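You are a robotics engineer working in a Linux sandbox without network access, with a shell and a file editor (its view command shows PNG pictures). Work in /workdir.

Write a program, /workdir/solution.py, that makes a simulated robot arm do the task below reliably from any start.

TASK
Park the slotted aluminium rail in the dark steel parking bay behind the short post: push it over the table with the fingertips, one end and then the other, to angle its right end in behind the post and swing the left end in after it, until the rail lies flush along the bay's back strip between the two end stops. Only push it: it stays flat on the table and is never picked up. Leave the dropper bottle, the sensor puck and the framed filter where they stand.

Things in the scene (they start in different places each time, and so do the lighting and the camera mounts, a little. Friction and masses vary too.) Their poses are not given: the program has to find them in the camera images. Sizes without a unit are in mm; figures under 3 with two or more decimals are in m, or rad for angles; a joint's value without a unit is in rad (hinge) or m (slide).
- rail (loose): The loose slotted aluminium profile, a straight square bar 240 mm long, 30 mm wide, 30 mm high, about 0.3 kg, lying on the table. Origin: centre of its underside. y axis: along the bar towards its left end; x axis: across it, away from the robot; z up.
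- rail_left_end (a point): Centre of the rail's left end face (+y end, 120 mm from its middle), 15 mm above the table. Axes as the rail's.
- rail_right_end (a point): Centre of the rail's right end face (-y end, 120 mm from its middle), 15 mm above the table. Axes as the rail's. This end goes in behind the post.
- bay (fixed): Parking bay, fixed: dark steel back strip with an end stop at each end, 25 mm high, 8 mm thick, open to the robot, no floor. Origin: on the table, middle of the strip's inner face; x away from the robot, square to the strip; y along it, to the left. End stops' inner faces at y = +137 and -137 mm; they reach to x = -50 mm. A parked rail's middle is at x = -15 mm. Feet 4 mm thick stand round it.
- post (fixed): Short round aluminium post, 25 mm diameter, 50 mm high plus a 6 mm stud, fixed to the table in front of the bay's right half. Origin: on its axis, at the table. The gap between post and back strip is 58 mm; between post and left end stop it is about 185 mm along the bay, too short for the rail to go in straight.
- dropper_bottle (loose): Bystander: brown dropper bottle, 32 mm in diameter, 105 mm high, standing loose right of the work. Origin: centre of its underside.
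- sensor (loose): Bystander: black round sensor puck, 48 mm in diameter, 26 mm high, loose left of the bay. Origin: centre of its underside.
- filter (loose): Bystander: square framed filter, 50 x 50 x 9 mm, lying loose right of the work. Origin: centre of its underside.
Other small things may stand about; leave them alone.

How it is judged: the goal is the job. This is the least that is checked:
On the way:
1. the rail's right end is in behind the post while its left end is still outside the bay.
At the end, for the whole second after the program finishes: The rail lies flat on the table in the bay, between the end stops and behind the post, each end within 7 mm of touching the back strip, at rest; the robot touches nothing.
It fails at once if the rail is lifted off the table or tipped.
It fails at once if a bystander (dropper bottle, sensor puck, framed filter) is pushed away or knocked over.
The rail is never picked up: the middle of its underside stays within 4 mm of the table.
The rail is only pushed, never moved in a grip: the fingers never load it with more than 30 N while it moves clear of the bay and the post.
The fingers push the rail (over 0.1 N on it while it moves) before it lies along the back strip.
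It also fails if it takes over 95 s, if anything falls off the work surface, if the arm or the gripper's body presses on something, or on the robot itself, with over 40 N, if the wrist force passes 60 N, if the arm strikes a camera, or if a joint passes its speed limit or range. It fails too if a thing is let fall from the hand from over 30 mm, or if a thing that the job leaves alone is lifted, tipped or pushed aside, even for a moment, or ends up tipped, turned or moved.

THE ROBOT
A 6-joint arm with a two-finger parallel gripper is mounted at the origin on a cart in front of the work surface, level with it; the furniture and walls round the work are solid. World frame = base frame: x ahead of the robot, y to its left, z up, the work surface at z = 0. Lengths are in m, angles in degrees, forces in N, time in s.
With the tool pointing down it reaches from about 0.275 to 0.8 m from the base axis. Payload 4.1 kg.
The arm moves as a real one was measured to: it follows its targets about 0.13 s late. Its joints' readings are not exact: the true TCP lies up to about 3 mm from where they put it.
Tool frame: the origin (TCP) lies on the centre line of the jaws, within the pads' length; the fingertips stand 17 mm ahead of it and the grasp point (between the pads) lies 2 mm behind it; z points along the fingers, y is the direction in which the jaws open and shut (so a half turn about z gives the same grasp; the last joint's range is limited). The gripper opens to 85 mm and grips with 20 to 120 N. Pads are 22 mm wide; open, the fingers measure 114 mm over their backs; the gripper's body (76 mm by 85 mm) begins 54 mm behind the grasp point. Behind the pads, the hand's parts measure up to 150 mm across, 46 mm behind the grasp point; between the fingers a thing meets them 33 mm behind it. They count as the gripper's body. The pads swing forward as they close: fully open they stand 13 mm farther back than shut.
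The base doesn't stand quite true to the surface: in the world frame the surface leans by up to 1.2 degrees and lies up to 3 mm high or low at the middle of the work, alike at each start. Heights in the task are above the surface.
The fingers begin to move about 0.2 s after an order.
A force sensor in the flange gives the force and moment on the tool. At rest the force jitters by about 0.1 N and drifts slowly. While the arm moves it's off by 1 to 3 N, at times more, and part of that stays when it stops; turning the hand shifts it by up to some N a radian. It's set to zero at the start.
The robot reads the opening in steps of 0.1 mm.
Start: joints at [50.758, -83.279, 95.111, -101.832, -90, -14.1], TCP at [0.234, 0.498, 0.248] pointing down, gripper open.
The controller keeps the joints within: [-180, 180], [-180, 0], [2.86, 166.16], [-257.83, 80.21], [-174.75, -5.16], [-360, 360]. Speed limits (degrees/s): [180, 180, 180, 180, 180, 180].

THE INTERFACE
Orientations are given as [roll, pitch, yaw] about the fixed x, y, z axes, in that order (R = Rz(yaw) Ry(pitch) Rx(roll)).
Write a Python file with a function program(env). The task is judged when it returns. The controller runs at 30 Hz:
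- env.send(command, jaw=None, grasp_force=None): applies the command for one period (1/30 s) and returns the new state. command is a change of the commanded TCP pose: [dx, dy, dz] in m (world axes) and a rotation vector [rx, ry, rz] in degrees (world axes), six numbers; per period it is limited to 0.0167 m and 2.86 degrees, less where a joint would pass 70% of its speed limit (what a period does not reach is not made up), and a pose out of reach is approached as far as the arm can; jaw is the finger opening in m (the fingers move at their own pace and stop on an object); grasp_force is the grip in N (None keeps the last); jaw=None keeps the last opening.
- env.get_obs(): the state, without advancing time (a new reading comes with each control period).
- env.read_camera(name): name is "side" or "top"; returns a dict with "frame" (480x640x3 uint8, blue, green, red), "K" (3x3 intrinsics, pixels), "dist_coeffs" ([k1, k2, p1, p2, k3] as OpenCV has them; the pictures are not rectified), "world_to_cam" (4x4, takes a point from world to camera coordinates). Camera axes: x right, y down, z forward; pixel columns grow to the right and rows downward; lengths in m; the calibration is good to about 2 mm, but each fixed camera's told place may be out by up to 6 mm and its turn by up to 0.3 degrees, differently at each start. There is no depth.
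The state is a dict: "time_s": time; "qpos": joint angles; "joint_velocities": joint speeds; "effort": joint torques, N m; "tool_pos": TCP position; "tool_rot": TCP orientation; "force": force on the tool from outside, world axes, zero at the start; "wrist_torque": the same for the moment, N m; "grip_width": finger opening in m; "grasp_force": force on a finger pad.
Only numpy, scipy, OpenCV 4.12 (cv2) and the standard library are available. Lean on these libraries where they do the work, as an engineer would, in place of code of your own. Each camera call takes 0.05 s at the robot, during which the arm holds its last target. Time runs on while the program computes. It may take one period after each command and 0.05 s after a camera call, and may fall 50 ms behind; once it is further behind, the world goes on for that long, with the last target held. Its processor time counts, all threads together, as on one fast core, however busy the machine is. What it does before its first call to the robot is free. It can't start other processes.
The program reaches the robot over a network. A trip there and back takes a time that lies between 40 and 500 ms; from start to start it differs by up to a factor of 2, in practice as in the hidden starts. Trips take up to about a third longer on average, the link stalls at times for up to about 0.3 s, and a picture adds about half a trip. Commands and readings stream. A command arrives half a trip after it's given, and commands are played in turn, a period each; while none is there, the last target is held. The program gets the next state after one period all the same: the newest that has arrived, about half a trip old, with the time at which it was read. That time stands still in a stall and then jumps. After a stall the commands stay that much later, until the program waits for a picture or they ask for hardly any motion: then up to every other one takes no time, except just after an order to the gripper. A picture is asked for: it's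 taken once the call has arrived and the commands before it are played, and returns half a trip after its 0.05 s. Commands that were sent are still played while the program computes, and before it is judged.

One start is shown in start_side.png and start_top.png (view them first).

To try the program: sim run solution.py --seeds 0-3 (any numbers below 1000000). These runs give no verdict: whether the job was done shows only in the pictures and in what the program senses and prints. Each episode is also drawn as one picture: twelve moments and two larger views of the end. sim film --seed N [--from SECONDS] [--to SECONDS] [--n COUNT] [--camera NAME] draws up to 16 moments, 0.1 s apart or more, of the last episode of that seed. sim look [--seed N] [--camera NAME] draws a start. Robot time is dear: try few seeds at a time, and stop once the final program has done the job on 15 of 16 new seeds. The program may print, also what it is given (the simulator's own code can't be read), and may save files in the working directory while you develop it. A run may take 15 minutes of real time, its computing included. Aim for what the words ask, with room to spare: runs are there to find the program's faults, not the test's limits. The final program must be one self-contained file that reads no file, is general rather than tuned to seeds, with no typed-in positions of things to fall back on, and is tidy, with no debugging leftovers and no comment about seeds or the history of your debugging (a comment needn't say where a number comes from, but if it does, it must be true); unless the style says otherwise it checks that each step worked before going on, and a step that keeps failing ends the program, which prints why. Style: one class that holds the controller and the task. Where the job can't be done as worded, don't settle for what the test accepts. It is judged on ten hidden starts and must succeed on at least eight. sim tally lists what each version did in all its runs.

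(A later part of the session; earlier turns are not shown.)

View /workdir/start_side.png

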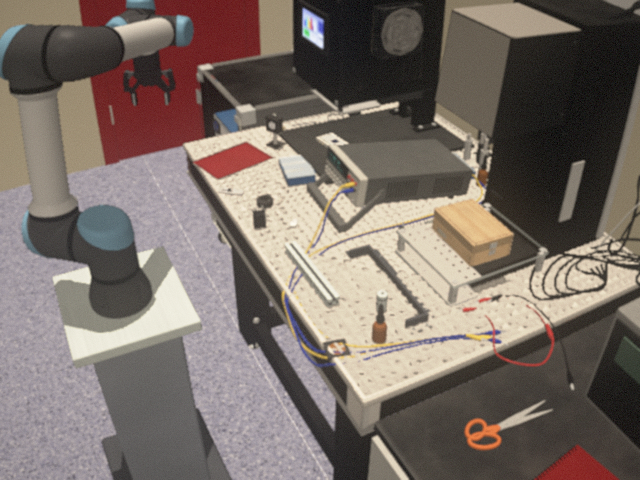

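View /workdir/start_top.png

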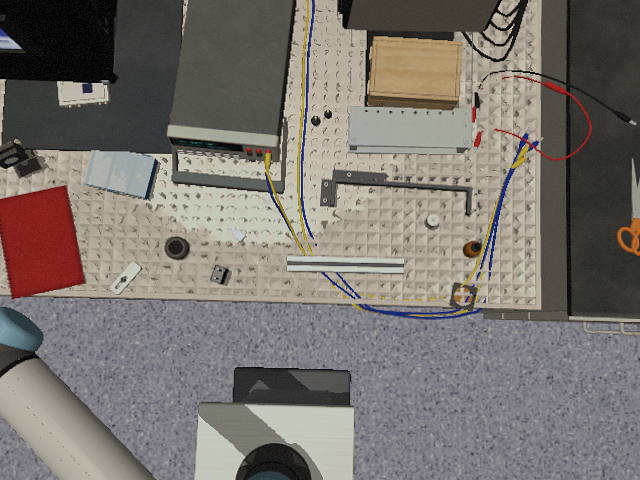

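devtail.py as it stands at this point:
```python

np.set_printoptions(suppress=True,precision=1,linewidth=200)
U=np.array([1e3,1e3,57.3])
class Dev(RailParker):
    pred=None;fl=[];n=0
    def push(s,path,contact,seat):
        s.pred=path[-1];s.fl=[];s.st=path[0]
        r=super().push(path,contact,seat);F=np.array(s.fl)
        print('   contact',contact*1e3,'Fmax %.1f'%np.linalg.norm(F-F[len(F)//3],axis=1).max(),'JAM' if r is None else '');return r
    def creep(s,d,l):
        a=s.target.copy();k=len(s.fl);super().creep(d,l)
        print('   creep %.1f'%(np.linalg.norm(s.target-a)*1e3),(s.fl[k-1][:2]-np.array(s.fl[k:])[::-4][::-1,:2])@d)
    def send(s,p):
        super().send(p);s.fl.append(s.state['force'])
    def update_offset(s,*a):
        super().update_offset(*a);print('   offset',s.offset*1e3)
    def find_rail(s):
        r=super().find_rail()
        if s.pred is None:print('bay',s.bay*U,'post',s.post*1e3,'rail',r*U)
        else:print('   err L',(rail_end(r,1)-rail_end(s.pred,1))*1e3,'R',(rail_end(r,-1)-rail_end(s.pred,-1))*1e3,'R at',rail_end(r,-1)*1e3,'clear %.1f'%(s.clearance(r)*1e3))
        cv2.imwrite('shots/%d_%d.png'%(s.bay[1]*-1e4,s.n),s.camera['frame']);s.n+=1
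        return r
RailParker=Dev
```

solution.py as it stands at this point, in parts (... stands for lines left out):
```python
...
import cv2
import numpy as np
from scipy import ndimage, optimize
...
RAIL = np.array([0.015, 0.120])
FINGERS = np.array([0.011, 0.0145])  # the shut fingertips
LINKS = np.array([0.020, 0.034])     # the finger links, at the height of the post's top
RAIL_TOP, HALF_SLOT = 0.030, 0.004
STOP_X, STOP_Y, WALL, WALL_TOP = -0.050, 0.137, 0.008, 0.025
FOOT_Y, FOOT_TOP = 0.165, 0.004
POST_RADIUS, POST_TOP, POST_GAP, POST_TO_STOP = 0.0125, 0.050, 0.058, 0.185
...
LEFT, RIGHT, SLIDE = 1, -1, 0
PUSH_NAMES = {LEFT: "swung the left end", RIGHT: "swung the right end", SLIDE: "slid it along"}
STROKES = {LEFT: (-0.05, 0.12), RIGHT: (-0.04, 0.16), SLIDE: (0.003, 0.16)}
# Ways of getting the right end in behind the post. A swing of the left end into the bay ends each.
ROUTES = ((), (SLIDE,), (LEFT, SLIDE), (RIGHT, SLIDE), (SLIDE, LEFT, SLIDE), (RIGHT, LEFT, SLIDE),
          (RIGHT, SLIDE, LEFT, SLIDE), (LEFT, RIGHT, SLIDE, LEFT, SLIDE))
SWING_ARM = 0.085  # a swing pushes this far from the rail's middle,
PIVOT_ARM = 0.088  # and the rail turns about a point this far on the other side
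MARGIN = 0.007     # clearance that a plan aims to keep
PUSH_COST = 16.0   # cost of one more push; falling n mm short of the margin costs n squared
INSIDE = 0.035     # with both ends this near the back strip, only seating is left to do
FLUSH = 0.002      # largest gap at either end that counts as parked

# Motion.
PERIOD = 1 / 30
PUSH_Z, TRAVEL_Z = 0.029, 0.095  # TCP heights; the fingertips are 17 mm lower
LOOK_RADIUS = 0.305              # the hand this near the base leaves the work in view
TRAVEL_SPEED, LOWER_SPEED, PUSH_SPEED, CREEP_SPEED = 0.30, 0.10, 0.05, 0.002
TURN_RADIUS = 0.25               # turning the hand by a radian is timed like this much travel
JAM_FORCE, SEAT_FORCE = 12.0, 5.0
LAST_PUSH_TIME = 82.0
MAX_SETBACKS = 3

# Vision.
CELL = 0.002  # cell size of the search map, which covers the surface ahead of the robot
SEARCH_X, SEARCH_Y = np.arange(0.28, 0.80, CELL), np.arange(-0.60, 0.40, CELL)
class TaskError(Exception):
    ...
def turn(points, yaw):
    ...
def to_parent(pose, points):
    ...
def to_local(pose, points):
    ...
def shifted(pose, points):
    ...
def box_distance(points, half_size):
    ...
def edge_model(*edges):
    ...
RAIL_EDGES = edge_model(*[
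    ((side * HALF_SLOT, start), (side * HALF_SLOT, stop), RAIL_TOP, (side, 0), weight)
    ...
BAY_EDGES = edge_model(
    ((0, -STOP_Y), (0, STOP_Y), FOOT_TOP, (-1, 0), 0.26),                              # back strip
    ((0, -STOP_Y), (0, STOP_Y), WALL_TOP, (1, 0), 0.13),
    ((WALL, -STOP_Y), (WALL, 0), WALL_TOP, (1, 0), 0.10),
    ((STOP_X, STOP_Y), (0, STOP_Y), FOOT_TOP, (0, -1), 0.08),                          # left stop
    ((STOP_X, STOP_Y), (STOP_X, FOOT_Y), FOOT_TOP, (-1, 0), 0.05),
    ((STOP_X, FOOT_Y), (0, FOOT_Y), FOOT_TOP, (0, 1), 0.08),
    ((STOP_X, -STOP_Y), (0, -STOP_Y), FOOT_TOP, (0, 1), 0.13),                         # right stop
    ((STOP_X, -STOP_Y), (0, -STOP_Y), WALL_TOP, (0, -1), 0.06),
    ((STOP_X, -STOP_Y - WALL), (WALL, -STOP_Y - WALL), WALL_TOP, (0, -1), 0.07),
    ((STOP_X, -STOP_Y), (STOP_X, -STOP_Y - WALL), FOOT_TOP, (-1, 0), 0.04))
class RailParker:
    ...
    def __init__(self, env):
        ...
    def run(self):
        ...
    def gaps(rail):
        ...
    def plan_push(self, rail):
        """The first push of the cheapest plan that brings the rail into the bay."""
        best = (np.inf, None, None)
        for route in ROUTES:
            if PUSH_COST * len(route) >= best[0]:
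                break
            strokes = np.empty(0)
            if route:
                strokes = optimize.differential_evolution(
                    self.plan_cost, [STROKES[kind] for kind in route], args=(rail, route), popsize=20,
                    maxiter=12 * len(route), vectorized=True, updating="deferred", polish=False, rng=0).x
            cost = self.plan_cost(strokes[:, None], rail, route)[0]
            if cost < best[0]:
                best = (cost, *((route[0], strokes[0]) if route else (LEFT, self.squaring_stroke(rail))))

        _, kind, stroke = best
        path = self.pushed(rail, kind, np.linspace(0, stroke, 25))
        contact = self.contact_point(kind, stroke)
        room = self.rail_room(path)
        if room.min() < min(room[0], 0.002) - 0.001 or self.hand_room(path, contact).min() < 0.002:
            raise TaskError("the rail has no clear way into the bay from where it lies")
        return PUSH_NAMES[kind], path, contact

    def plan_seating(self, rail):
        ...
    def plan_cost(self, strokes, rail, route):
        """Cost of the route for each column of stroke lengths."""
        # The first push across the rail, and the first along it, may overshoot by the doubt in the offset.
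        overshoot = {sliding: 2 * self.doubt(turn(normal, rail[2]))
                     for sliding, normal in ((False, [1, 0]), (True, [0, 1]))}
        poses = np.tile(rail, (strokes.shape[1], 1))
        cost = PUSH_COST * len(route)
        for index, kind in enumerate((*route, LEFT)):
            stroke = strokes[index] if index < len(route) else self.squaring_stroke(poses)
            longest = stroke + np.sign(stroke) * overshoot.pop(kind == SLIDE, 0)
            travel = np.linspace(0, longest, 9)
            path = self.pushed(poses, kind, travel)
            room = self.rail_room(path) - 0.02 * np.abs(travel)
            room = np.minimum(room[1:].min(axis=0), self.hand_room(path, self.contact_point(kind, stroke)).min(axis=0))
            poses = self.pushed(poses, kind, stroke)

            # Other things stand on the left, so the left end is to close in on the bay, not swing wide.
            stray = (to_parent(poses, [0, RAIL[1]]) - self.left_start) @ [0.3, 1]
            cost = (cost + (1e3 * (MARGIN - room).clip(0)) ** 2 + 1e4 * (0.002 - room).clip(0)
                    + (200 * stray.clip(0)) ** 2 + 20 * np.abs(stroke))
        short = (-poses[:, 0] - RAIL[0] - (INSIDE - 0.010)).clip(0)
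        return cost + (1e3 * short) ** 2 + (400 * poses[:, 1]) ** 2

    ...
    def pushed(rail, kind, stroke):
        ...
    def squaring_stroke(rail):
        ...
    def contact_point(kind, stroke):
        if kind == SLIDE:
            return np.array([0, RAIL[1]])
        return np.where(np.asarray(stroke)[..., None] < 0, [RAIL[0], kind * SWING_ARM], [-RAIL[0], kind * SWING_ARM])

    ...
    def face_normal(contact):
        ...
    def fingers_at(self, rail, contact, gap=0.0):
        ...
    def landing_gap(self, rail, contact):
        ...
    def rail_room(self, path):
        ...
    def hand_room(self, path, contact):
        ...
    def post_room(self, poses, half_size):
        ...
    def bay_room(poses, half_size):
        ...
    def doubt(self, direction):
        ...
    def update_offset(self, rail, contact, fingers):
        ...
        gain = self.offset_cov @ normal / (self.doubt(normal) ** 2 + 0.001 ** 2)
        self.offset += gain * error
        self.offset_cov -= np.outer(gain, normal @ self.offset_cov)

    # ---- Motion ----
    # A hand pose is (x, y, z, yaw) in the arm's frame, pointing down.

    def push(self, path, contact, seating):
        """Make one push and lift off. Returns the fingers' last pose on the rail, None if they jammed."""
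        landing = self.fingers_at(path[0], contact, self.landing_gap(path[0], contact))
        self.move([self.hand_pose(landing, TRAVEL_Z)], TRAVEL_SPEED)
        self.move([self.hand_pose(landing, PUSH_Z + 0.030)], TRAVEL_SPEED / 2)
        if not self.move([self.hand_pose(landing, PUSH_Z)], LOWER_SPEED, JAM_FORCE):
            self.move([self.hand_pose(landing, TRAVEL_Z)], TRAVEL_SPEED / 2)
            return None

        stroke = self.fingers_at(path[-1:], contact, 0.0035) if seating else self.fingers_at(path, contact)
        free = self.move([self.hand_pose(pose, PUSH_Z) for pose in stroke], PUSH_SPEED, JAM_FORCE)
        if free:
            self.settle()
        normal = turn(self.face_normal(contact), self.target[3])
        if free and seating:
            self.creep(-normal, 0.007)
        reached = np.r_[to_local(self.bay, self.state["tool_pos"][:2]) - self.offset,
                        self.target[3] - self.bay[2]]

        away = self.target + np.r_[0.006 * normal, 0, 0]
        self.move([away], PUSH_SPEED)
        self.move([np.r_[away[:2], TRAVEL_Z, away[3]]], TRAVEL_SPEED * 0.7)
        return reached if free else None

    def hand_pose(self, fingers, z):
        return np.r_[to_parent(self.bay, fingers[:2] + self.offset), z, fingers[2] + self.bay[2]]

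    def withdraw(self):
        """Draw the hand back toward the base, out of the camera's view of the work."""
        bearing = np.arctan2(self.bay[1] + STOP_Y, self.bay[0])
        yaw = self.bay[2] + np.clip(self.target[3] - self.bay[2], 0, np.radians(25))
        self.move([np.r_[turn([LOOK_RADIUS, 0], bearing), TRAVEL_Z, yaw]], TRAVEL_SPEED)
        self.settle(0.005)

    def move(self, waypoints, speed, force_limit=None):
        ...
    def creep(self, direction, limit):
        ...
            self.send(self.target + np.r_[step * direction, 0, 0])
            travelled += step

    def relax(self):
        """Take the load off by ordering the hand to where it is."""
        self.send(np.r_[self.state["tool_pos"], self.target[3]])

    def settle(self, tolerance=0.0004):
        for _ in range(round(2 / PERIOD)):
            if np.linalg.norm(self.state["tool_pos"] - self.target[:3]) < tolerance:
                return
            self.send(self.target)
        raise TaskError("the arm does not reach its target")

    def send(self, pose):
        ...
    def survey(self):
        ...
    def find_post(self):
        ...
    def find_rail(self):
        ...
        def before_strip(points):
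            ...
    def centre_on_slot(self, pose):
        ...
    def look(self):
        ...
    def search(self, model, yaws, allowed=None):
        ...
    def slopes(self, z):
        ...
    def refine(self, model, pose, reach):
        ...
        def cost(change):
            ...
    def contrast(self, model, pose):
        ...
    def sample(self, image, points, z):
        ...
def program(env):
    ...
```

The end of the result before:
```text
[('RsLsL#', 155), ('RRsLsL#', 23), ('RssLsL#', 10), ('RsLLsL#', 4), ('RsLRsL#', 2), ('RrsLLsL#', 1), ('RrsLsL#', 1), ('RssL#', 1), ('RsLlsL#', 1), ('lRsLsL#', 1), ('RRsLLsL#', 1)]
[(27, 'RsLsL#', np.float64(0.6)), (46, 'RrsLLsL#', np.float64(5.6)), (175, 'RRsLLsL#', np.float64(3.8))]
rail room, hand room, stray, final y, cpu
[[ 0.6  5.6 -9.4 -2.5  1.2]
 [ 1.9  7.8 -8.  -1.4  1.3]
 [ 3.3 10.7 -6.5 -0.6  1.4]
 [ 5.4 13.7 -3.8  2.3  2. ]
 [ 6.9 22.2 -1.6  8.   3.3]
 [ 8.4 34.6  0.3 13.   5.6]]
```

```bash
cd /workdir; sed -i 's/(400 \* poses\[:, 1\])/(550 * poses[:, 1])/' solution.py; sed -i 's/^np.set_print/rail_end=lambda r,e:to_parent(r,[0,e*.12])\nnp.set_print/; s/s.clearance(r)/s.rail_room(r)/' devtail.py; cat solution.py devtail.py > dev.py; sim run dev.py --seeds 0-3
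```

```text
seed 0: ran (57.41 s, 7.38 s of it while the program computed)
  peaks (forces smoothed over 0.04 s; joint_speed as a share of its limit): {'wrist_N': 13.58, 'joint_speed': 0.32}
  printed:
    bay [ 610.2 -272.8  -10.1] post [-70.5 -51.5] rail [-160.1  131.2  -10.3]
       contact [-15. -85.] Fmax 5.4 
       err L [ 0.2 -2.1] R [ 3.7 -0.6] R at [-60.   25.5] clear 39.0
    13.3 s: swung the right end; rail at x -108.2 mm, y 135.4 mm, 23.7 deg in the bay's frame
       offset [-2.3 -1. ]
       contact [  0. 120.] Fmax 4.8 
       err L [-0.  -1.9] R [-3.2 -3.2] R at [-33.7 -44.8] clear 9.0
    20.4 s: slid it along; rail at x -80.4 mm, y 65.7 mm, 22.9 deg in the bay's frame
       offset [-2.9  0.5]
       contact [  0. 120.] Fmax 5.8 
       err L [-0.3  0.1] R [-1.5 -0.4] R at [-28.9 -60.3] clear 7.6
    26.5 s: slid it along; rail at x -74.9 mm, y 50.5 mm, 22.6 deg in the bay's frame
       offset [-3.   0.6]
       contact [-15.  85.] Fmax 4.5 
       err L [1.3 0.3] R [-1.5 -0.3] R at [-35.5 -62.3] clear 4.4
    33.2 s: swung the left end; rail at x -61.2 mm, y 55.0 mm, 12.4 deg in the bay's frame
       offset [-3.6  0.4]
       contact [  0. 120.] Fmax 5.2 
       err L [-0.6  0.4] R [-3.7 -0.3] R at [ -26.7 -119.4] clear 1.8
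    39.9 s: slid it along; rail at x -50.9 mm, y -1.8 mm, 11.6 deg in the bay's frame
       offset [-3.6  0.2]
       contact [-15.  85.] Fmax 3.5 
       err L [ 0.2 -1.2] R [-1.9 -1.1] R at [ -35.  -121.2] clear 8.6
    46.5 s: swung the left end; rail at x -33.9 mm, y -1.2 mm, -0.5 deg in the bay's frame
       offset [-3.6  0.2]
       creep 4.1 [-0.5 -0.7 -0.6 -0.6 -0.3 -0.4 -0.3  0.  -0.7 -0.4 -0.9 -1.  -0.4 -0.6 -0.4 -0.4 -0.8 -0.5  2.7  6. ]
       contact [-15.   10.2] Fmax 14.6 
       err L [-0.1  0.2] R [-0.7  0.2] R at [ -15.7 -121. ] clear 0.1
    55.2 s: seated it; rail at x -15.4 mm, y -1.0 mm, -0.1 deg in the bay's frame
       offset [-3.1  0.2]
    Parked: gaps to the back strip 0.1 and 0.7 mm.
seed 1: ran (52.67 s, 6.18 s of it while the program computed)
  peaks (forces smoothed over 0.04 s; joint_speed as a share of its limit): {'wrist_N': 11.28, 'joint_speed': 0.31}
  printed:
    bay [ 599.7 -169.     9.3] post [-70.5 -61.5] rail [-159.2   76.2    2. ]
       contact [-15. -85.] Fmax 3.5 
       err L [0.5 1. ] R [-0.4  0.4] R at [-52.2 -11.7] clear 29.8
    12.2 s: swung the right end; rail at x -115.4 mm, y 90.3 mm, 31.8 deg in the bay's frame
       offset [-0.3 -0.2]
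       contact [  0. 120.] Fmax 3.7 
       err L [-4.7  6.9] R [-6.6  5.7] R at [-31.5 -49.9] clear 11.8
    17.9 s: slid it along; rail at x -93.8 mm, y 52.7 mm, 31.3 deg in the bay's frame
       offset [ 3.8 -6.8]
       contact [  0. 120.] Fmax 4.2 
       err L [-0.6  0.6] R [-1.5  0.1] R at [-24.2 -64.3] clear 10.7
    23.2 s: slid it along; rail at x -86.0 mm, y 38.5 mm, 31.0 deg in the bay's frame
       offset [ 4. -7.]
       contact [-15.  85.] Fmax 3.5 
       err L [ 2.2 -3.6] R [-1.1 -4.4] R at [-34.6 -72.5] clear 5.3
    30.0 s: swung the left end; rail at x -59.7 mm, y 44.9 mm, 12.1 deg in the bay's frame
       offset [ 3.3 -7.3]
       contact [  0. 120.] Fmax 3.0 
       err L [-0.4  0.4] R [-2.7 -0.1] R at [ -27.3 -119.3] clear 3.3
    35.9 s: slid it along; rail at x -51.3 mm, y -1.7 mm, 11.5 deg in the bay's frame
       offset [ 3.3 -7.5]
       contact [-15.  85.] Fmax 4.1 
       err L [ 0.5 -0.7] R [-2.1 -0.7] R at [ -35.9 -120.6] clear 7.8
    42.4 s: swung the left end; rail at x -34.5 mm, y -0.6 mm, -0.6 deg in the bay's frame
       offset [ 3.1 -7.5]
       creep 4.5 [ 0.9  0.4  0.2  0.3  0.4 -0.2 -0.4 -0.  -0.3 -0.1 -0.1 -0.5 -0.1 -0.4 -0.6 -1.1 -1.4 -0.4  3.2  6.4]
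       contact [-15.   0.] Fmax 11.8 
       err L [0.4 0.2] R [-0.1  0.2] R at [ -15.1 -120.4] clear -0.4
    50.8 s: seated it; rail at x -14.9 mm, y -0.4 mm, -0.1 deg in the bay's frame
       offset [ 3.6 -7.4]
    Parked: gaps to the back strip -0.4 and 0.1 mm.
seed 2: ran (51.28 s, 6.19 s of it while the program computed)
  peaks (forces smoothed over 0.04 s; joint_speed as a share of its limit): {'wrist_N': 10.09, 'joint_speed': 0.32}
  printed:
    bay [ 604.7 -267.9   -8.5] post [-70.5 -54.5] rail [-169.4  114.7   -6.9]
       contact [-15. -85.] Fmax 3.5 
       err L [ 3.1 -1.5] R [ 5.4 -0.3] R at [-57.   17.4] clear 43.8
    13.1 s: swung the right end; rail at x -113.7 mm, y 123.2 mm, 28.2 deg in the bay's frame
       offset [-3.8 -2. ]
       contact [  0. 120.] Fmax 5.2 
       err L [ 0.2 -1.5] R [-2.2 -2.8] R at [-32.9 -34.6] clear 15.1
    20.1 s: slid it along; rail at x -88.3 mm, y 71.8 mm, 27.5 deg in the bay's frame
       offset [-4.5 -0.7]
       contact [-15.  85.] Fmax 4.1 
       err L [ 1.3 -0. ] R [-1.  -0.6] R at [-41.2 -37.9] clear 7.3
    26.8 s: swung the left end; rail at x -67.8 mm, y 79.1 mm, 12.8 deg in the bay's frame
       offset [-5.2 -0.9]
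       contact [  0. 120.] Fmax 4.2 
       err L [-0.7 -0. ] R [-3.2 -0.6] R at [ -25.9 -119.7] clear 2.3
    33.9 s: slid it along; rail at x -51.3 mm, y -2.4 mm, 12.2 deg in the bay's frame
       offset [-5.2 -0.9]
       contact [-15.  85.] Fmax 3.7 
       err L [ 0.1 -0.9] R [-1.2 -0.9] R at [ -33.9 -121.4] clear 9.4
    40.7 s: swung the left end; rail at x -33.3 mm, y -1.4 mm, -0.3 deg in the bay's frame
       offset [-5.3 -0.9]
       creep 3.9 [ 0.4  0.  -0.4  0.4  0.3  0.3  0.6  0.1 -0.  -0.2 -0.2 -0.1 -0.4 -0.5 -0.6 -0.4 -0.4  3.   6. ]
       contact [-15.    7.4] Fmax 11.2 
       err L [-0.1  0.3] R [-0.7  0.3] R at [ -15.7 -121. ] clear 0.1
    49.1 s: seated it; rail at x -15.4 mm, y -1.0 mm, -0.1 deg in the bay's frame
       offset [-4.8 -0.9]
    Parked: gaps to the back strip 0.1 and 0.7 mm.
seed 3: ran (48.31 s, 5.9 s of it while the program computed)
  peaks (forces smoothed over 0.04 s; joint_speed as a share of its limit): {'wrist_N': 7.88, 'joint_speed': 0.33}
  printed:
    bay [ 596.9 -282.2    1.7] post [-70.5 -60.5] rail [-154.4   81.9    1.6]
       contact [-15. -85.] Fmax 3.6 
       err L [-4.4 -0.7] R [-4.2 -0.6] R at [-55.   -9.7] clear 30.8
    12.5 s: swung the right end; rail at x -116.3 mm, y 93.5 mm, 30.7 deg in the bay's frame
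       offset [3.  1.8]
       contact [  0. 120.] Fmax 3.6 
       err L [ 1.9 -3.8] R [ 0.4 -4.7] R at [-24.7 -64.7] clear 9.9
    18.8 s: slid it along; rail at x -85.2 mm, y 38.9 mm, 30.3 deg in the bay's frame
       offset [0.8 5.5]
       contact [-15.  85.] Fmax 3.8 
       err L [ 1.  -0.5] R [-1.4 -1.1] R at [-35.  -69.3] clear 5.3
    25.5 s: swung the left end; rail at x -61.0 mm, y 47.8 mm, 12.5 deg in the bay's frame
       offset [0.3 5.3]
       contact [  0. 120.] Fmax 2.7 
       err L [-0.1 -0.9] R [-1.8 -1.3] R at [ -25.7 -120.4] clear 3.7
    31.7 s: slid it along; rail at x -50.9 mm, y -3.1 mm, 12.1 deg in the bay's frame
       offset [0.2 6.1]
       contact [-15.  85.] Fmax 4.9 
       err L [0.4 0.3] R [-1.8  0.3] R at [ -34.2 -120.8] clear 9.4
    38.3 s: swung the left end; rail at x -33.1 mm, y -0.8 mm, -0.5 deg in the bay's frame
       offset [-0.   6.1]
       creep 3.4 [ 0.2  0.3 -0.2 -0.   0.7 -0.2  0.2  0.3  0.4  0.6  0.5  0.4  1.   1.   2.4  5.7]
       contact [-15.    0.8] Fmax 8.1 
       err L [-0.6  0.3] R [-0.4  0.3] R at [ -15.4 -120.5] clear 0.4
    46.4 s: seated it; rail at x -15.5 mm, y -0.5 mm, 0.0 deg in the bay's frame
       offset [0.2 6.1]
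    Parked: gaps to the back strip 0.6 and 0.4 mm.
seed 0 drawn, picture: /workdir/pics/film_19_0.png
seed 1 drawn, picture: /workdir/pics/film_19_1.png
seed 2 drawn, picture: /workdir/pics/film_19_2.png
seed 3 drawn, picture: /workdir/pics/film_19_3.png
4 run
```

```bash
cd /workdir; python3 - <<'E'
s=open('solution.py').read()
def sub(a,b,new):
    global s
    i=s.index(a);j=s.index(b,i);s=s[:i]+new+s[j:]
sub('    def push(self','    def hand_pose','''    def push(self, path, contact, seating):
        """Make one push and lift off. Returns the fingers' last pose on the rail, None if they jammed."""
        face = self.face_normal(contact)
        trim = np.array([0, 0, SLIDE_TRIM * face[1]])
        landing = self.fingers_at(path[0], contact, self.landing_gap(path[0], contact)) + trim
        stroke = self.fingers_at(path[-1:], contact, CREEP) if seating else self.fingers_at(path, contact)
        normal = turn(face, self.bay[2] + path[-1, 2])

        self.move([self.hand_pose(landing, TRAVEL_Z)], TRAVEL_SPEED)
        self.move([self.hand_pose(landing, PUSH_Z + RAIL_TOP)], LIFT_SPEED)
        reached = None
        if self.move([self.hand_pose(landing, PUSH_Z)], LOWER_SPEED, JAM_FORCE):
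            waypoints = [self.hand_pose(pose, PUSH_Z) for pose in stroke + trim]
            if self.move(waypoints, PUSH_SPEED, JAM_FORCE) and self.settle(0.0004):
                if seating:
                    self.creep(-normal, 2 * CREEP)
                reached = np.r_[to_local(self.bay, self.state["tool_pos"][:2]) - self.offset, stroke[-1, 2]]
            self.move([self.target + np.r_[0.006 * normal, 0, 0]], PUSH_SPEED)
        self.move([np.r_[self.target[:2], TRAVEL_Z, self.target[3]]], LIFT_SPEED)
        return reached

''')
sub('    def settle','    def send','''    def settle(self, tolerance):
        """Wait for the arm to catch up with its target. Returns whether it did."""
        for _ in range(round(2 / PERIOD)):
            if np.linalg.norm(self.state["tool_pos"] - self.target[:3]) < tolerance:
                return True
            self.send(self.target)
        return False

''')
s=s.replace('''        self.settle(0.005)
''','''        if not self.settle(0.005):
            raise TaskError("the arm does not draw back")
''')
s=s.replace('''TRAVEL_SPEED, LOWER_SPEED, PUSH_SPEED, CREEP_SPEED = 0.30, 0.10, 0.05, 0.002
''','''SLIDE_TRIM = np.radians(0.7)     # in a slide the rail settles this far clockwise of the hand
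CREEP = 0.0045                   # the last stretch to the back strip, covered at creep speed
''').replace("JAM_FORCE, SEAT_FORCE =","TRAVEL_SPEED, LIFT_SPEED, LOWER_SPEED, PUSH_SPEED, CREEP_SPEED = 0.30, 0.18, 0.08, 0.05, 0.002\nJAM_FORCE, SEAT_FORCE =")
s=s.replace('''            room = self.rail_room(path) - 0.02 * np.abs(travel)
            room = np.minimum(room[1:].min(axis=0), self.hand_room(path, self.contact_point(kind, stroke)).min(axis=0))
''','''            rail_room = self.rail_room(path[1:]) - DRIFT * np.abs(travel[1:])
            hand_room = self.hand_room(path, self.contact_point(kind, stroke))
            room = np.minimum(rail_room.min(axis=0), hand_room.min(axis=0))
''').replace("MARGIN = 0.007     # clearance that a plan aims to keep\n","DRIFT = 0.02       # how far the rail may leave its planned path, as a share of the stroke\nMARGIN = 0.007     # clearance that a plan aims to keep\nMIN_ROOM = 0.002   # clearance without which a push is not made\n")
s=s.replace("min(room[0], 0.002) - 0.001 or self.hand_room(path, contact).min() < 0.002","min(room[0] - 0.001, MIN_ROOM) or self.hand_room(path, contact).min() < MIN_ROOM").replace("(0.002 - room)","(MIN_ROOM - room)")
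s=s.replace('''        return np.where(np.asarray(stroke)[..., None] < 0, [RAIL[0], kind * SWING_ARM], [-RAIL[0], kind * SWING_ARM])''','''        backward = np.asarray(stroke)[..., None] < 0
        return np.where(backward, [RAIL[0], kind * SWING_ARM], [-RAIL[0], kind * SWING_ARM])''')
s=s.replace('''        short = (-poses''','''
        # The rail is to end up well inside the bay and midway between the stops.
        short = (-poses''')
open('solution.py','w').write(s)
E
cat solution.py; cat solution.py devtail.py > dev.py; sim run dev.py --seeds 141,179,151,142 | grep -v "offset\|drawn"
```

```text
"""Park the rail in the bay behind the post by pushing it with the shut fingertips.

The arm hides the work from the top camera, so the job is a cycle: draw back, find the rail, plan
the pushes that are left, make the first of them. A push on the rail's side near one end swings it
about a point near the other; a push on its left end face slides it along itself. Where each push
leaves the rail also shows the offset between the camera's frame and the arm's, which corrects the
pushes that follow. A last slow push seats the rail against the back strip by feel.

Planar poses are (x, y, yaw) in m and rad. Pushes are planned in the bay's frame.
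"""
import cv2
import numpy as np
from scipy import ndimage, optimize

# Sizes. Boxes are given as half sizes along x and y.
RAIL = np.array([0.015, 0.120])
FINGERS = np.array([0.011, 0.0145])  # the shut fingertips
LINKS = np.array([0.020, 0.034])     # the finger links, at the height of the post's top
RAIL_TOP, HALF_SLOT = 0.030, 0.004
STOP_X, STOP_Y, WALL, WALL_TOP = -0.050, 0.137, 0.008, 0.025
FOOT_Y, FOOT_TOP = 0.165, 0.004
POST_RADIUS, POST_TOP, POST_GAP, POST_TO_STOP = 0.0125, 0.050, 0.058, 0.185

# Planning. A swing is named by the end that is pushed, as a sign along the rail's y axis.
LEFT, RIGHT, SLIDE = 1, -1, 0
PUSH_NAMES = {LEFT: "swung the left end", RIGHT: "swung the right end", SLIDE: "slid it along"}
STROKES = {LEFT: (-0.05, 0.12), RIGHT: (-0.04, 0.16), SLIDE: (0.003, 0.16)}
# Ways of getting the right end in behind the post. A swing of the left end into the bay ends each.
ROUTES = ((), (SLIDE,), (LEFT, SLIDE), (RIGHT, SLIDE), (SLIDE, LEFT, SLIDE), (RIGHT, LEFT, SLIDE),
          (RIGHT, SLIDE, LEFT, SLIDE), (LEFT, RIGHT, SLIDE, LEFT, SLIDE))
SWING_ARM = 0.085  # a swing pushes this far from the rail's middle,
PIVOT_ARM = 0.088  # and the rail turns about a point this far on the other side
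DRIFT = 0.02       # how far the rail may leave its planned path, as a share of the stroke
MARGIN = 0.007     # clearance that a plan aims to keep
MIN_ROOM = 0.002   # clearance without which a push is not made
PUSH_COST = 16.0   # cost of one more push; falling n mm short of the margin costs n squared
INSIDE = 0.035     # with both ends this near the back strip, only seating is left to do
FLUSH = 0.002      # largest gap at either end that counts as parked

# Motion.
PERIOD = 1 / 30
PUSH_Z, TRAVEL_Z = 0.029, 0.095  # TCP heights; the fingertips are 17 mm lower
LOOK_RADIUS = 0.305              # the hand this near the base leaves the work in view
SLIDE_TRIM = np.radians(0.7)     # in a slide the rail settles this far clockwise of the hand
CREEP = 0.0045                   # the last stretch to the back strip, covered at creep speed
TURN_RADIUS = 0.25               # turning the hand by a radian is timed like this much travel
TRAVEL_SPEED, LIFT_SPEED, LOWER_SPEED, PUSH_SPEED, CREEP_SPEED = 0.30, 0.18, 0.08, 0.05, 0.002
JAM_FORCE, SEAT_FORCE = 12.0, 5.0
LAST_PUSH_TIME = 82.0
MAX_SETBACKS = 3

# Vision.
CELL = 0.002  # cell size of the search map, which covers the surface ahead of the robot
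SEARCH_X, SEARCH_Y = np.arange(0.28, 0.80, CELL), np.arange(-0.60, 0.40, CELL)


class TaskError(Exception):
    """The job cannot go on."""


def turn(points, yaw):
    x, y = np.moveaxis(np.asarray(points, float), -1, 0)
    return np.stack([x * np.cos(yaw) - y * np.sin(yaw), x * np.sin(yaw) + y * np.cos(yaw)], axis=-1)


def to_parent(pose, points):
    return pose[..., :2] + turn(points, pose[..., 2])


def to_local(pose, points):
    return turn(points - pose[..., :2], -pose[..., 2])


def shifted(pose, points):
    """The pose moved to points given in its own frame."""
    return np.concatenate([to_parent(pose, points), pose[..., 2:]], axis=-1)


def box_distance(points, half_size):
    """Signed distance from a box centred on the origin."""
    x, y = np.moveaxis(np.abs(points) - half_size, -1, 0)
    return np.hypot(x.clip(0), y.clip(0)) + np.maximum(x, y).clip(None, 0)


def edge_model(*edges):
    """Rows of (x, y, z, nx, ny, weight) from edges (start, stop, z, normal to the bright side, weight)."""
    rows = []
    for start, stop, z, normal, weight in edges:
        count = int(np.linalg.norm(np.subtract(stop, start)) / CELL) + 1
        rows += [[*point, z, *normal, weight / count] for point in np.linspace(start, stop, count)]
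    return np.array(rows)


# The rail shows as a dark slot that stops at its ends, the bay as a dark U.
RAIL_EDGES = edge_model(*[
    ((side * HALF_SLOT, start), (side * HALF_SLOT, stop), RAIL_TOP, (side, 0), weight)
    for side in (-1, 1)
    for start, stop, weight in ((-RAIL[1], RAIL[1], 0.5),
                                (RAIL[1] + 0.004, RAIL[1] + 0.05, -0.08),
                                (-RAIL[1] - 0.004, -RAIL[1] - 0.05, -0.08))])
BAY_EDGES = edge_model(
    ((0, -STOP_Y), (0, STOP_Y), FOOT_TOP, (-1, 0), 0.26),                              # back strip
    ((0, -STOP_Y), (0, STOP_Y), WALL_TOP, (1, 0), 0.13),
    ((WALL, -STOP_Y), (WALL, 0), WALL_TOP, (1, 0), 0.10),
    ((STOP_X, STOP_Y), (0, STOP_Y), FOOT_TOP, (0, -1), 0.08),                          # left stop
    ((STOP_X, STOP_Y), (STOP_X, FOOT_Y), FOOT_TOP, (-1, 0), 0.05),
    ((STOP_X, FOOT_Y), (0, FOOT_Y), FOOT_TOP, (0, 1), 0.08),
    ((STOP_X, -STOP_Y), (0, -STOP_Y), FOOT_TOP, (0, 1), 0.13),                         # right stop
    ((STOP_X, -STOP_Y), (0, -STOP_Y), WALL_TOP, (0, -1), 0.06),
    ((STOP_X, -STOP_Y - WALL), (WALL, -STOP_Y - WALL), WALL_TOP, (0, -1), 0.07),
    ((STOP_X, -STOP_Y), (STOP_X, -STOP_Y - WALL), FOOT_TOP, (-1, 0), 0.04))


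class RailParker:
    """Finds bay, post and rail, and pushes the rail home."""

    def __init__(self, env):
        self.env = env
        self.state = env.get_obs()
        self.target = np.r_[self.state["tool_pos"], np.radians(self.state["tool_rot"][2])]
        self.camera = self.image = None
        self.bay = None   # pose in the world, as the camera has it
        self.post = None  # position in the bay's frame
        self.left_start = None     # where the rail's left end first lay, in the bay's frame
        self.offset = np.zeros(2)  # the arm's frame less the camera's, along the bay's axes
        self.offset_cov = np.eye(2) * 0.0045 ** 2

    # ---- Task ----

    def run(self):
        self.survey()
        self.withdraw()
        rail = self.find_rail()
        self.left_start = to_parent(rail, [0, RAIL[1]])
        setbacks = 0
        while np.abs(self.gaps(rail)).max() > FLUSH:
            if self.state["time_s"] > LAST_PUSH_TIME:
                raise TaskError("no time is left for another push")
            seating = self.gaps(rail).max() < INSIDE
            name, path, contact = self.plan_seating(rail) if seating else self.plan_push(rail)
            fingers = self.push(path, contact, seating)
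            self.withdraw()
            before, rail = rail, self.find_rail()
            print(f"{self.state['time_s']:.1f} s: {name}; rail at x {rail[0] * 1e3:.1f} mm, "
                  f"y {rail[1] * 1e3:.1f} mm, {np.degrees(rail[2]):.1f} deg in the bay's frame")

            advance = (to_local(before, to_parent(rail, contact)) - contact) @ -self.face_normal(contact)
            if fingers is not None:
                self.update_offset(rail, contact, fingers)
            if fingers is None or advance < 0.001:
                setbacks += 1
                if setbacks > MAX_SETBACKS:
                    raise TaskError("the pushes keep jamming or failing to move the rail")
        if abs(rail[1]) + RAIL[1] > STOP_Y + FLUSH:
            raise TaskError("the rail is not between the end stops")
        print("Parked: gaps to the back strip {:.1f} and {:.1f} mm.".format(*self.gaps(rail) * 1e3))

    @staticmethod
    def gaps(rail):
        """Distances of the rail's left and right back corners from the back strip."""
        return -to_parent(rail, RAIL * [[1, LEFT], [1, RIGHT]])[:, 0]

    # ---- Planning ----
    # A planned push is its name, the rail's poses on the way and the point pushed, in the rail's frame.

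    def plan_push(self, rail):
        """The first push of the cheapest plan that brings the rail into the bay."""
        best = (np.inf, None, None)
        for route in ROUTES:
            if PUSH_COST * len(route) >= best[0]:
                break
            strokes = np.empty(0)
            if route:
                strokes = optimize.differential_evolution(
                    self.plan_cost, [STROKES[kind] for kind in route], args=(rail, route), popsize=20,
                    maxiter=12 * len(route), vectorized=True, updating="deferred", polish=False, rng=0).x
            cost = self.plan_cost(strokes[:, None], rail, route)[0]
            if cost < best[0]:
                best = (cost, *((route[0], strokes[0]) if route else (LEFT, self.squaring_stroke(rail))))

        _, kind, stroke = best
        path = self.pushed(rail, kind, np.linspace(0, stroke, 25))
        contact = self.contact_point(kind, stroke)
        room = self.rail_room(path)
        if room.min() < min(room[0] - 0.001, MIN_ROOM) or self.hand_room(path, contact).min() < MIN_ROOM:
            raise TaskError("the rail has no clear way into the bay from where it lies")
        return PUSH_NAMES[kind], path, contact

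    def plan_seating(self, rail):
        """A push near the rail's middle, which brings both ends up against the back strip."""
        along = max(0.0, self.post[1] + POST_RADIUS + LINKS[1] + 2 * MARGIN - rail[1])
        return "seated it", np.array([rail, [-RAIL[0], rail[1], 0]]), np.array([-RAIL[0], along])

    def plan_cost(self, strokes, rail, route):
        """Cost of the route for each column of stroke lengths."""
        # The first push across the rail, and the first along it, may overshoot by the doubt in the offset.
        overshoot = {sliding: 2 * self.doubt(turn(normal, rail[2]))
                     for sliding, normal in ((False, [1, 0]), (True, [0, 1]))}
        poses = np.tile(rail, (strokes.shape[1], 1))
        cost = PUSH_COST * len(route)
        for index, kind in enumerate((*route, LEFT)):
            stroke = strokes[index] if index < len(route) else self.squaring_stroke(poses)
            longest = stroke + np.sign(stroke) * overshoot.pop(kind == SLIDE, 0)
            travel = np.linspace(0, longest, 9)
            path = self.pushed(poses, kind, travel)
            rail_room = self.rail_room(path[1:]) - DRIFT * np.abs(travel[1:])
            hand_room = self.hand_room(path, self.contact_point(kind, stroke))
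            room = np.minimum(rail_room.min(axis=0), hand_room.min(axis=0))
            poses = self.pushed(poses, kind, stroke)

            # Other things stand on the left, so the left end is to close in on the bay, not swing wide.
            stray = (to_parent(poses, [0, RAIL[1]]) - self.left_start) @ [0.3, 1]
            cost = (cost + (1e3 * (MARGIN - room).clip(0)) ** 2 + 1e4 * (MIN_ROOM - room).clip(0)
                    + (200 * stray.clip(0)) ** 2 + 20 * np.abs(stroke))

        # The rail is to end up well inside the bay and midway between the stops.
        short = (-poses[:, 0] - RAIL[0] - (INSIDE - 0.010)).clip(0)
        return cost + (1e3 * short) ** 2 + (550 * poses[:, 1]) ** 2

    @staticmethod
    def pushed(rail, kind, stroke):
        """The rail's pose after a push. A swing's stroke is positive away from the robot."""
        stroke = np.asarray(stroke)[..., None]
        if kind == SLIDE:
            return shifted(rail + 0 * stroke, stroke * [0, -1])
        pivot = shifted(rail, [0, -kind * PIVOT_ARM]) - stroke * [0, 0, kind / (SWING_ARM + PIVOT_ARM)]
        return shifted(pivot, [0, kind * PIVOT_ARM])

    @staticmethod
    def squaring_stroke(rail):
        """The swing of the left end that leaves the rail parallel to the back strip."""
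        return rail[..., 2] * (SWING_ARM + PIVOT_ARM)

    @staticmethod
    def contact_point(kind, stroke):
        if kind == SLIDE:
            return np.array([0, RAIL[1]])
        backward = np.asarray(stroke)[..., None] < 0
        return np.where(backward, [RAIL[0], kind * SWING_ARM], [-RAIL[0], kind * SWING_ARM])

    @staticmethod
    def face_normal(contact):
        """Outward normal, in the rail's frame, of the face that the point lies on."""
        return np.sign(contact) * (np.abs(contact) >= RAIL)

    def fingers_at(self, rail, contact, gap=0.0):
        """Pose of the fingertips lying flat against the rail at the point, or a gap away."""
        return shifted(rail, contact + self.face_normal(contact) * (FINGERS + gap))

    def landing_gap(self, rail, contact):
        """How far from the rail the fingers come down."""
        return 0.006 + 3 * self.doubt(turn(self.face_normal(contact), rail[..., 2]))

    def rail_room(self, path):
        return np.minimum(self.bay_room(path, RAIL), self.post_room(path, RAIL))

    def hand_room(self, path, contact):
        """Clearance of the hand as it comes down and as it pushes the rail along the path."""
        landing = self.fingers_at(path[:1], contact, self.landing_gap(path[0], contact)[..., None])
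        poses = np.concatenate([landing, self.fingers_at(path, contact)])
        return np.minimum(self.bay_room(poses, FINGERS), self.post_room(poses, LINKS))

    def post_room(self, poses, half_size):
        return box_distance(to_local(poses, self.post), half_size) - POST_RADIUS

    @staticmethod
    def bay_room(poses, half_size):
        """Clearance between a box at each pose and the bay's back strip and end stops."""
        poses = poses[..., None, :]
        corners = to_parent(poses, half_size * [[1, 1], [1, -1], [-1, 1], [-1, -1]])
        from_stops = np.abs(corners) + [STOP_X / 2, -STOP_Y - WALL / 2]
        stop_points = [[STOP_X, STOP_Y], [STOP_X, STOP_Y + WALL], [STOP_X / 2, STOP_Y], [STOP_X, -STOP_Y]]
        return np.min([-corners[..., 0], box_distance(from_stops, [-STOP_X / 2, WALL / 2]),
                       box_distance(to_local(poses, stop_points), half_size)], axis=(0, -1))

    def doubt(self, direction):
        """Standard deviation of the offset in a direction."""
        return np.sqrt(np.sum(direction @ self.offset_cov * direction, axis=-1))

    def update_offset(self, rail, contact, fingers):
        """Kalman update from the fact that the fingers touched the rail where they left it."""
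        normal = turn(self.face_normal(contact), rail[2])
        reach = np.abs(turn(normal, -fingers[2])) @ FINGERS
        error = normal @ (fingers[:2] - to_parent(rail, contact)) - reach
        self.offset_cov += np.eye(2) * 0.0007 ** 2
        gain = self.offset_cov @ normal / (self.doubt(normal) ** 2 + 0.001 ** 2)
        self.offset += gain * error
        self.offset_cov -= np.outer(gain, normal @ self.offset_cov)

    # ---- Motion ----
    # A hand pose is (x, y, z, yaw) in the arm's frame, pointing down.

    def push(self, path, contact, seating):
        """Make one push and lift off. Returns the fingers' last pose on the rail, None if they jammed."""
< truncated lines 295-338 >
...               self.relax()
                return False
        return True

    def creep(self, direction, limit):
        """Advance slowly until the rail resists, pausing whenever the readings stall."""
        unloaded = self.state["force"][:2].copy()
        travelled, last_time = 0.0, None
        while travelled < limit:
            if (unloaded - self.state["force"][:2]) @ direction > SEAT_FORCE:
                self.relax()
                return
            step = CREEP_SPEED * PERIOD if self.state["time_s"] != last_time else 0.0
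            last_time = self.state["time_s"]
            self.send(self.target + np.r_[step * direction, 0, 0])
            travelled += step

    def relax(self):
        """Take the load off by ordering the hand to where it is."""
        self.send(np.r_[self.state["tool_pos"], self.target[3]])

    def settle(self, tolerance):
        """Wait for the arm to catch up with its target. Returns whether it did."""
        for _ in range(round(2 / PERIOD)):
            if np.linalg.norm(self.state["tool_pos"] - self.target[:3]) < tolerance:
                return True
            self.send(self.target)
        return False

    def send(self, pose):
        change = np.asarray(pose) - self.target
        change[:3] *= 0.016 / max(0.016, np.linalg.norm(change[:3]))
        self.state = self.env.send([*change[:3], 0, 0, np.degrees(change[3])], jaw=0.0, grasp_force=40)
        self.target = self.target + change

    # ---- Vision ----

    def survey(self):
        """Find the bay and the post."""
        for _ in range(3):
            self.look()
            score, pose = self.search(BAY_EDGES, np.arange(-30, 30.1, 1.5))
            if score > 0.35:
                self.bay = self.refine(BAY_EDGES, pose, reach=12)
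                self.post = self.find_post()
                return
        raise TaskError("the bay is not to be seen")

    def find_post(self):
        """The post's position in the bay's frame: its top is a disc bluer than the table."""
        blue, _, red = cv2.split(np.log(self.camera["frame"].astype(np.float32) + 10))
        nominal = np.array([-POST_GAP - POST_RADIUS, STOP_Y - POST_TO_STOP - POST_RADIUS])
        spots = nominal + np.mgrid[-6:7, -22:23].reshape(2, -1).T * 0.001

        # The rim's far half lies against the table, its near half against the post's own side.
        eye = to_local(self.bay, np.linalg.inv(self.camera["world_to_cam"])[:2, 3])
        angles = np.arctan2(*(nominal - eye)[::-1]) + np.radians(np.linspace(-100, 100, 25))
        rim = np.c_[np.cos(angles), np.sin(angles)]
        inside, outside = (
            self.sample(blue - red, to_parent(self.bay, spots[:, None] + radius * rim), POST_TOP)
            for radius in (POST_RADIUS - 0.002, POST_RADIUS + 0.002))
        scores = np.tanh((inside - outside) / 0.1).mean(axis=1)
        if scores.max() < 0.2:
            raise TaskError("the post is not to be seen in front of the bay")
        return np.array([nominal[0], spots[np.argmax(scores), 1]])

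    def find_rail(self):
        """The rail's pose in the bay's frame."""
        def before_strip(points):
            x, y = np.moveaxis(to_local(self.bay, points), -1, 0)
            return (x < -0.009) & (np.hypot(x, y) < 0.32)

        for _ in range(3):
            self.look()
            yaws = np.degrees(self.bay[2]) + np.arange(-30, 45.1, 1.5)
            score, pose = self.search(RAIL_EDGES, yaws, before_strip)
            if score > 0.6:
                pose = self.centre_on_slot(self.refine(RAIL_EDGES, pose, reach=1))
                return np.r_[to_local(self.bay, pose[:2]), pose[2] - self.bay[2]]
        raise TaskError("the rail is not to be seen")

    def centre_on_slot(self, pose):
        """Shift the pose along the rail until the slot's two ends are where they should be."""
        step, reach = 0.0005, 0.012
        shifts = np.arange(-reach, reach + step / 2, step)
        band = (RAIL[0] + HALF_SLOT) / 2
        falls = 0
        for end in (LEFT, RIGHT):
            along = shifts[:, None] + end * RAIL[1]
            rows = [self.sample(self.image, to_parent(pose, np.insert(along, 0, x, axis=1)), RAIL_TOP)
                    for x in (-band, 0, band)]
            depth = (np.minimum(rows[0], rows[2]) - rows[1]).clip(0)
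            falls = falls - end * ndimage.gaussian_filter1d(depth, 0.002 / step, order=1, mode="nearest")
        return shifted(pose, [0, shifts[np.argmax(falls)]])

    def look(self):
        """Take a picture from above and keep its log brightness, in which contrast ignores the lighting."""
        self.camera = self.env.read_camera("top")
        self.image = np.log(cv2.cvtColor(self.camera["frame"], cv2.COLOR_BGR2GRAY).astype(np.float32) + 10)

    def search(self, model, yaws, allowed=None):
        """Score and world pose of the model's best match, to a cell of the search map."""
        cells = np.stack(np.meshgrid(SEARCH_X, SEARCH_Y, indexing="ij"), axis=-1)
        levels = [(model[model[:, 2] == z], self.slopes(z)) for z in np.unique(model[:, 2])]
        mask = allowed(cells) if allowed else 1
        matches = []
        for yaw in np.radians(yaws):
            scores = 0
            for edges, slopes in levels:
                spots = np.rint(turn(edges[:, :2], yaw) / CELL).astype(int)
                weights = turn(edges[:, 3:5], yaw) * edges[:, 5:]
                half = np.abs(spots).max(axis=0)
                for slope, weight in zip(slopes, weights.T):
                    kernel = np.zeros(2 * half + 1, np.float32)
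                    np.add.at(kernel, tuple((spots + half).T), weight)
                    scores = scores + cv2.filter2D(slope, -1, kernel, borderType=cv2.BORDER_CONSTANT)
            best = np.unravel_index(np.argmax(scores * mask), scores.shape)
            matches.append((scores[best], np.r_[cells[best], yaw]))
        return max(matches, key=lambda match: match[0])

    def slopes(self, z):
        """Brightness gradient, clipped to unit length, over the search map at height z."""
        cell_to_world = np.array([[0, CELL, SEARCH_X[0]], [CELL, 0, SEARCH_Y[0]], [0, 0, z], [0, 0, 1]])
        maps = cv2.initUndistortRectifyMap(
            self.camera["K"], self.camera["dist_coeffs"],
            np.linalg.inv(self.camera["world_to_cam"][:3] @ cell_to_world), np.eye(3),
            (len(SEARCH_Y), len(SEARCH_X)), cv2.CV_32FC1)
        plane = cv2.remap(self.image, *maps, cv2.INTER_LINEAR, borderMode=cv2.BORDER_REPLICATE)
        slopes = np.array([cv2.Sobel(plane, -1, 0, 1), cv2.Sobel(plane, -1, 1, 0)]) / 4
        return slopes / np.maximum(np.linalg.norm(slopes, axis=0), 0.3)

    def refine(self, model, pose, reach):
        """Fit the model's edges to the picture to a fraction of a pixel."""
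        model = model[model[:, 5] > 0]
        unit = np.array([0.001, 0.001, 0.008])

        def cost(change):
            return -np.tanh(self.contrast(model, pose + change * unit)) @ model[:, 5]

        start = np.zeros(3)
        for axis in np.eye(3)[[0, 2, 1]]:
            start = min((start + step * axis for step in range(-reach, reach + 1)), key=cost)
        fit = optimize.minimize(cost, start, method="Nelder-Mead", options={
            "initial_simplex": start + np.vstack([np.zeros(3), np.eye(3)]), "xatol": 0.05, "maxfev": 150})
        return pose + fit.x * unit

    def contrast(self, model, pose):
        """Step in log brightness across each of the model's edge points."""
        sides = model[:, :2] + np.multiply.outer([0.0015, -0.0015], model[:, 3:5])
        bright, dark = self.sample(self.image, to_parent(pose, sides), model[:, 2])
        return bright - dark

    def sample(self, image, points, z):
        """The image's values where it shows world points (x, y) of height z."""
        world = np.insert(points, 2, z, axis=-1).reshape(-1, 3)
        view = self.camera["world_to_cam"]
        pixels, _ = cv2.projectPoints(world, cv2.Rodrigues(view[:3, :3])[0], view[:3, 3],
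                                      self.camera["K"], self.camera["dist_coeffs"])
        values = ndimage.map_coordinates(image, pixels[:, 0, ::-1].T, order=1, mode="nearest")
        return values.reshape(points.shape[:-1])


def program(env):
    try:
        RailParker(env).run()
    except TaskError as error:
        print(f"Stopped: {error}.")
seed 141: ran (50.66 s, 6.25 s of it while the program computed)
  peaks (forces smoothed over 0.04 s; joint_speed as a share of its limit): {'wrist_N': 13.01, 'joint_speed': 0.3}
  printed:
    bay [ 604.8 -174.5   -6.6] post [-70.5 -58.5] rail [-159.7  121.1   -1.2]
       contact [-15. -85.] Fmax 3.5 
       err L [-4.8  0.7] R [-6.4 -0.1] R at [-72.4  22.4] clear 55.0
    12.6 s: swung the right end; rail at x -124.6 mm, y 130.4 mm, 25.8 deg in the bay's frame
       contact [  0. 120.] Fmax 4.4 
       err L [ 0.4 -3.1] R [ 0.5 -3. ] R at [-22.9 -82. ] clear 5.1
    20.8 s: slid it along; rail at x -75.2 mm, y 26.0 mm, 25.8 deg in the bay's frame
       contact [-15.  85.] Fmax 3.1 
       err L [ 0.8 -0.4] R [-2.2 -1. ] R at [-32.9 -85.6] clear 4.6
    27.4 s: swung the left end; rail at x -54.7 mm, y 32.4 mm, 10.5 deg in the bay's frame
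       contact [  0. 120.] Fmax 4.8 
       err L [-0.2 -0.8] R [ 0.1 -0.8] R at [ -26.5 -120.1] clear 4.5
    33.4 s: slid it along; rail at x -48.5 mm, y -2.2 mm, 10.6 deg in the bay's frame
       contact [-15.  85.] Fmax 4.5 
       err L [0.3 0.3] R [-2.2  0.3] R at [ -34.6 -120.3] clear 9.1
    39.7 s: swung the left end; rail at x -33.3 mm, y -0.4 mm, -0.6 deg in the bay's frame
       creep 5.2 [-0.4 -0.2  0.   0.3 -0.4 -0.4 -0.3 -0.1 -0.5 -1.  -1.1 -1.5 -0.8 -1.3 -1.2 -0.9 -0.1 -0.5 -0.7 -0.4 -0.5  3.3  6. ]
       contact [-15.    2.4] Fmax 13.5 
       err L [ 0.2 -0.7] R [-0.7 -0.7] R at [ -15.7 -121.1] clear -0.2
    48.6 s: seated it; rail at x -15.2 mm, y -1.1 mm, -0.2 deg in the bay's frame
    Parked: gaps to the back strip -0.2 and 0.7 mm.
seed 179: ran (50.25 s, 5.85 s of it while the program computed)
  peaks (forces smoothed over 0.04 s; joint_speed as a share of its limit): {'wrist_N': 9.78, 'joint_speed': 0.3}
  printed:
    bay [ 617.5 -184.4   -7.6] post [-70.5 -66.5] rail [-165.1  133.1  -10.3]
       contact [-15. -85.] Fmax 5.2 
       err L [-4.3 -4.9] R [ 4.6 -0.9] R at [-63.4  27.3] clear 44.1
    12.7 s: swung the right end; rail at x -114.8 mm, y 135.8 mm, 25.3 deg in the bay's frame
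       contact [  0. 120.] Fmax 5.3 
       err L [ 2.8 -7.2] R [ 3.3 -7. ] R at [-27.9 -47.9] clear 14.4
    19.9 s: slid it along; rail at x -79.4 mm, y 60.4 mm, 25.4 deg in the bay's frame
       contact [-15.  85.] Fmax 4.0 
       err L [ 1.7 -0.8] R [-1.1 -1.3] R at [-36.2 -51.7] clear 7.7
    26.5 s: swung the left end; rail at x -59.3 mm, y 66.1 mm, 11.1 deg in the bay's frame
       contact [  0. 120.] Fmax 3.4 
       err L [-0.4 -0.3] R [ 0.2 -0.2] R at [ -22.9 -119.2] clear 8.2
    33.2 s: slid it along; rail at x -46.2 mm, y -1.5 mm, 11.2 deg in the bay's frame
       contact [-15.  85.] Fmax 3.5 
       err L [ 0.4 -0.1] R [-1.7 -0. ] R at [ -30.9 -119.9] clear 12.6
    39.5 s: swung the left end; rail at x -29.8 mm, y 0.1 mm, -0.5 deg in the bay's frame
       creep 4.7 [ 0.2  0.4 -0.3  0.8  0.  -0.  -0.2 -0.2 -0.4 -0.4 -0.  -0.3 -0.4 -0.5 -0.3 -0.   0.2 -0.2 -0.2  1.9  5.5]
       contact [-15.   0.] Fmax 11.8 
       err L [-0.1 -0.2] R [-0.7 -0.2] R at [ -15.7 -120.1] clear 0.1
    48.1 s: seated it; rail at x -15.4 mm, y -0.1 mm, -0.1 deg in the bay's frame
    Parked: gaps to the back strip 0.1 and 0.7 mm.
seed 151: ran (50.2 s, 6.24 s of it while the program computed)
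  peaks (forces smoothed over 0.04 s; joint_speed as a share of its limit): {'wrist_N': 8.26, 'joint_speed': 0.32}
  printed:
    bay [ 602.6 -257.4    4.2] post [-70.5 -59.5] rail [-164.3  104.2   11.2]
       contact [-15. -85.] Fmax 3.2 
       err L [-1.   0.6] R [-2.5 -0.4] R at [-67.7  17.7] clear 55.2
    12.3 s: swung the right end; rail at x -134.0 mm, y 117.7 mm, 33.5 deg in the bay's frame
       contact [  0. 120.] Fmax 3.3 
       err L [-2.1  2.5] R [-0.8  3.4] R at [-26.6 -42.2] clear 14.1
    19.0 s: slid it along; rail at x -93.5 mm, y 57.4 mm, 33.9 deg in the bay's frame
       contact [-15.  85.] Fmax 3.1 
       err L [1.  0.1] R [-0.8 -0.3] R at [-38.5 -47.2] clear 7.1
    26.2 s: swung the left end; rail at x -62.8 mm, y 70.3 mm, 11.7 deg in the bay's frame
       contact [  0. 120.] Fmax 4.5 
       err L [-0.4 -0. ] R [0.8 0.2] R at [ -22.8 -118.9] clear 6.8
    32.9 s: slid it along; rail at x -47.8 mm, y -1.5 mm, 12.0 deg in the bay's frame
       contact [-15.  85.] Fmax 3.9 
       err L [ 0.3 -0.2] R [-1.2 -0.2] R at [ -30.6 -119.8] clear 12.7
    39.5 s: swung the left end; rail at x -29.9 mm, y 0.2 mm, -0.3 deg in the bay's frame
       creep 4.3 [ 0.1  0.2  0.4  0.5  0.8 -0.1  0.4  0.5  0.3 -0.1  0.4  0.4  0.4  0.5  0.2  0.6  0.5  2.9  5.5]
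       contact [-15.    0.8] Fmax 9.1 
       err L [-0.2  0.2] R [-1.4  0.2] R at [ -16.4 -119.6] clear 0.2
    48.2 s: seated it; rail at x -15.8 mm, y 0.4 mm, -0.3 deg in the bay's frame
    Parked: gaps to the back strip 0.2 and 1.4 mm.
seed 142: ran (57.22 s, 7.25 s of it while the program computed)
  peaks (forces smoothed over 0.04 s; joint_speed as a share of its limit): {'wrist_N': 9.18, 'joint_speed': 0.33}
  printed:
    bay [ 593.  -287.9    9.4] post [-70.5 -51.5] rail [-166.8  102.1    8.2]
       contact [-15. -85.] Fmax 4.0 
       err L [1.5 0.7] R [1.5 0.7] R at [-60.7  18. ] clear 48.3
    13.2 s: swung the right end; rail at x -128.3 mm, y 117.2 mm, 34.3 deg in the bay's frame
       contact [  0. 120.] Fmax 2.6 
       err L [-4.   5.3] R [-3.6  5.5] R at [-30.9 -25.5] clear 18.5
    19.3 s: slid it along; rail at x -98.6 mm, y 73.5 mm, 34.4 deg in the bay's frame
       contact [-15.  85.] Fmax 3.3 
       err L [1.4 0.7] R [-2.3 -0.1] R at [-43.8 -30.4] clear 9.1
    26.8 s: swung the left end; rail at x -69.7 mm, y 86.8 mm, 12.5 deg in the bay's frame
       contact [15. 85.] Fmax 4.9 
       err L [ 0.8 -1.1] R [ 0.4 -1.3] R at [-42.3 -31.3] clear 8.9
    32.4 s: swung the left end; rail at x -72.3 mm, y 84.9 mm, 14.5 deg in the bay's frame
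       contact [  0. 120.] Fmax 4.5 
       err L [-0.9  0.8] R [-0.5  0.9] R at [ -20.6 -116.6] clear 4.4
    39.3 s: slid it along; rail at x -50.8 mm, y -0.5 mm, 14.6 deg in the bay's frame
       contact [-15.  85.] Fmax 4.0 
       err L [ 0.4 -0.7] R [-2.6 -0.7] R at [ -31.3 -118.4] clear 12.6
    46.3 s: swung the left end; rail at x -29.8 mm, y 1.6 mm, -0.7 deg in the bay's frame
       creep 4.9 [-0.1 -0.2 -0.4  0.1 -0.5 -0.3 -0.5  0.  -0.1 -0.2 -0.5 -0.   0.3  0.1  0.5  0.3 -0.1 -0.4 -0.2  0.7  3.   5.5]
       contact [-15.    7.4] Fmax 10.6 
       err L [-0.4 -0.4] R [-0.5 -0.4] R at [ -15.5 -118.7] clear 0.4
    55.2 s: seated it; rail at x -15.5 mm, y 1.3 mm, -0.0 deg in the bay's frame
    Parked: gaps to the back strip 0.4 and 0.5 mm.
4 run
```

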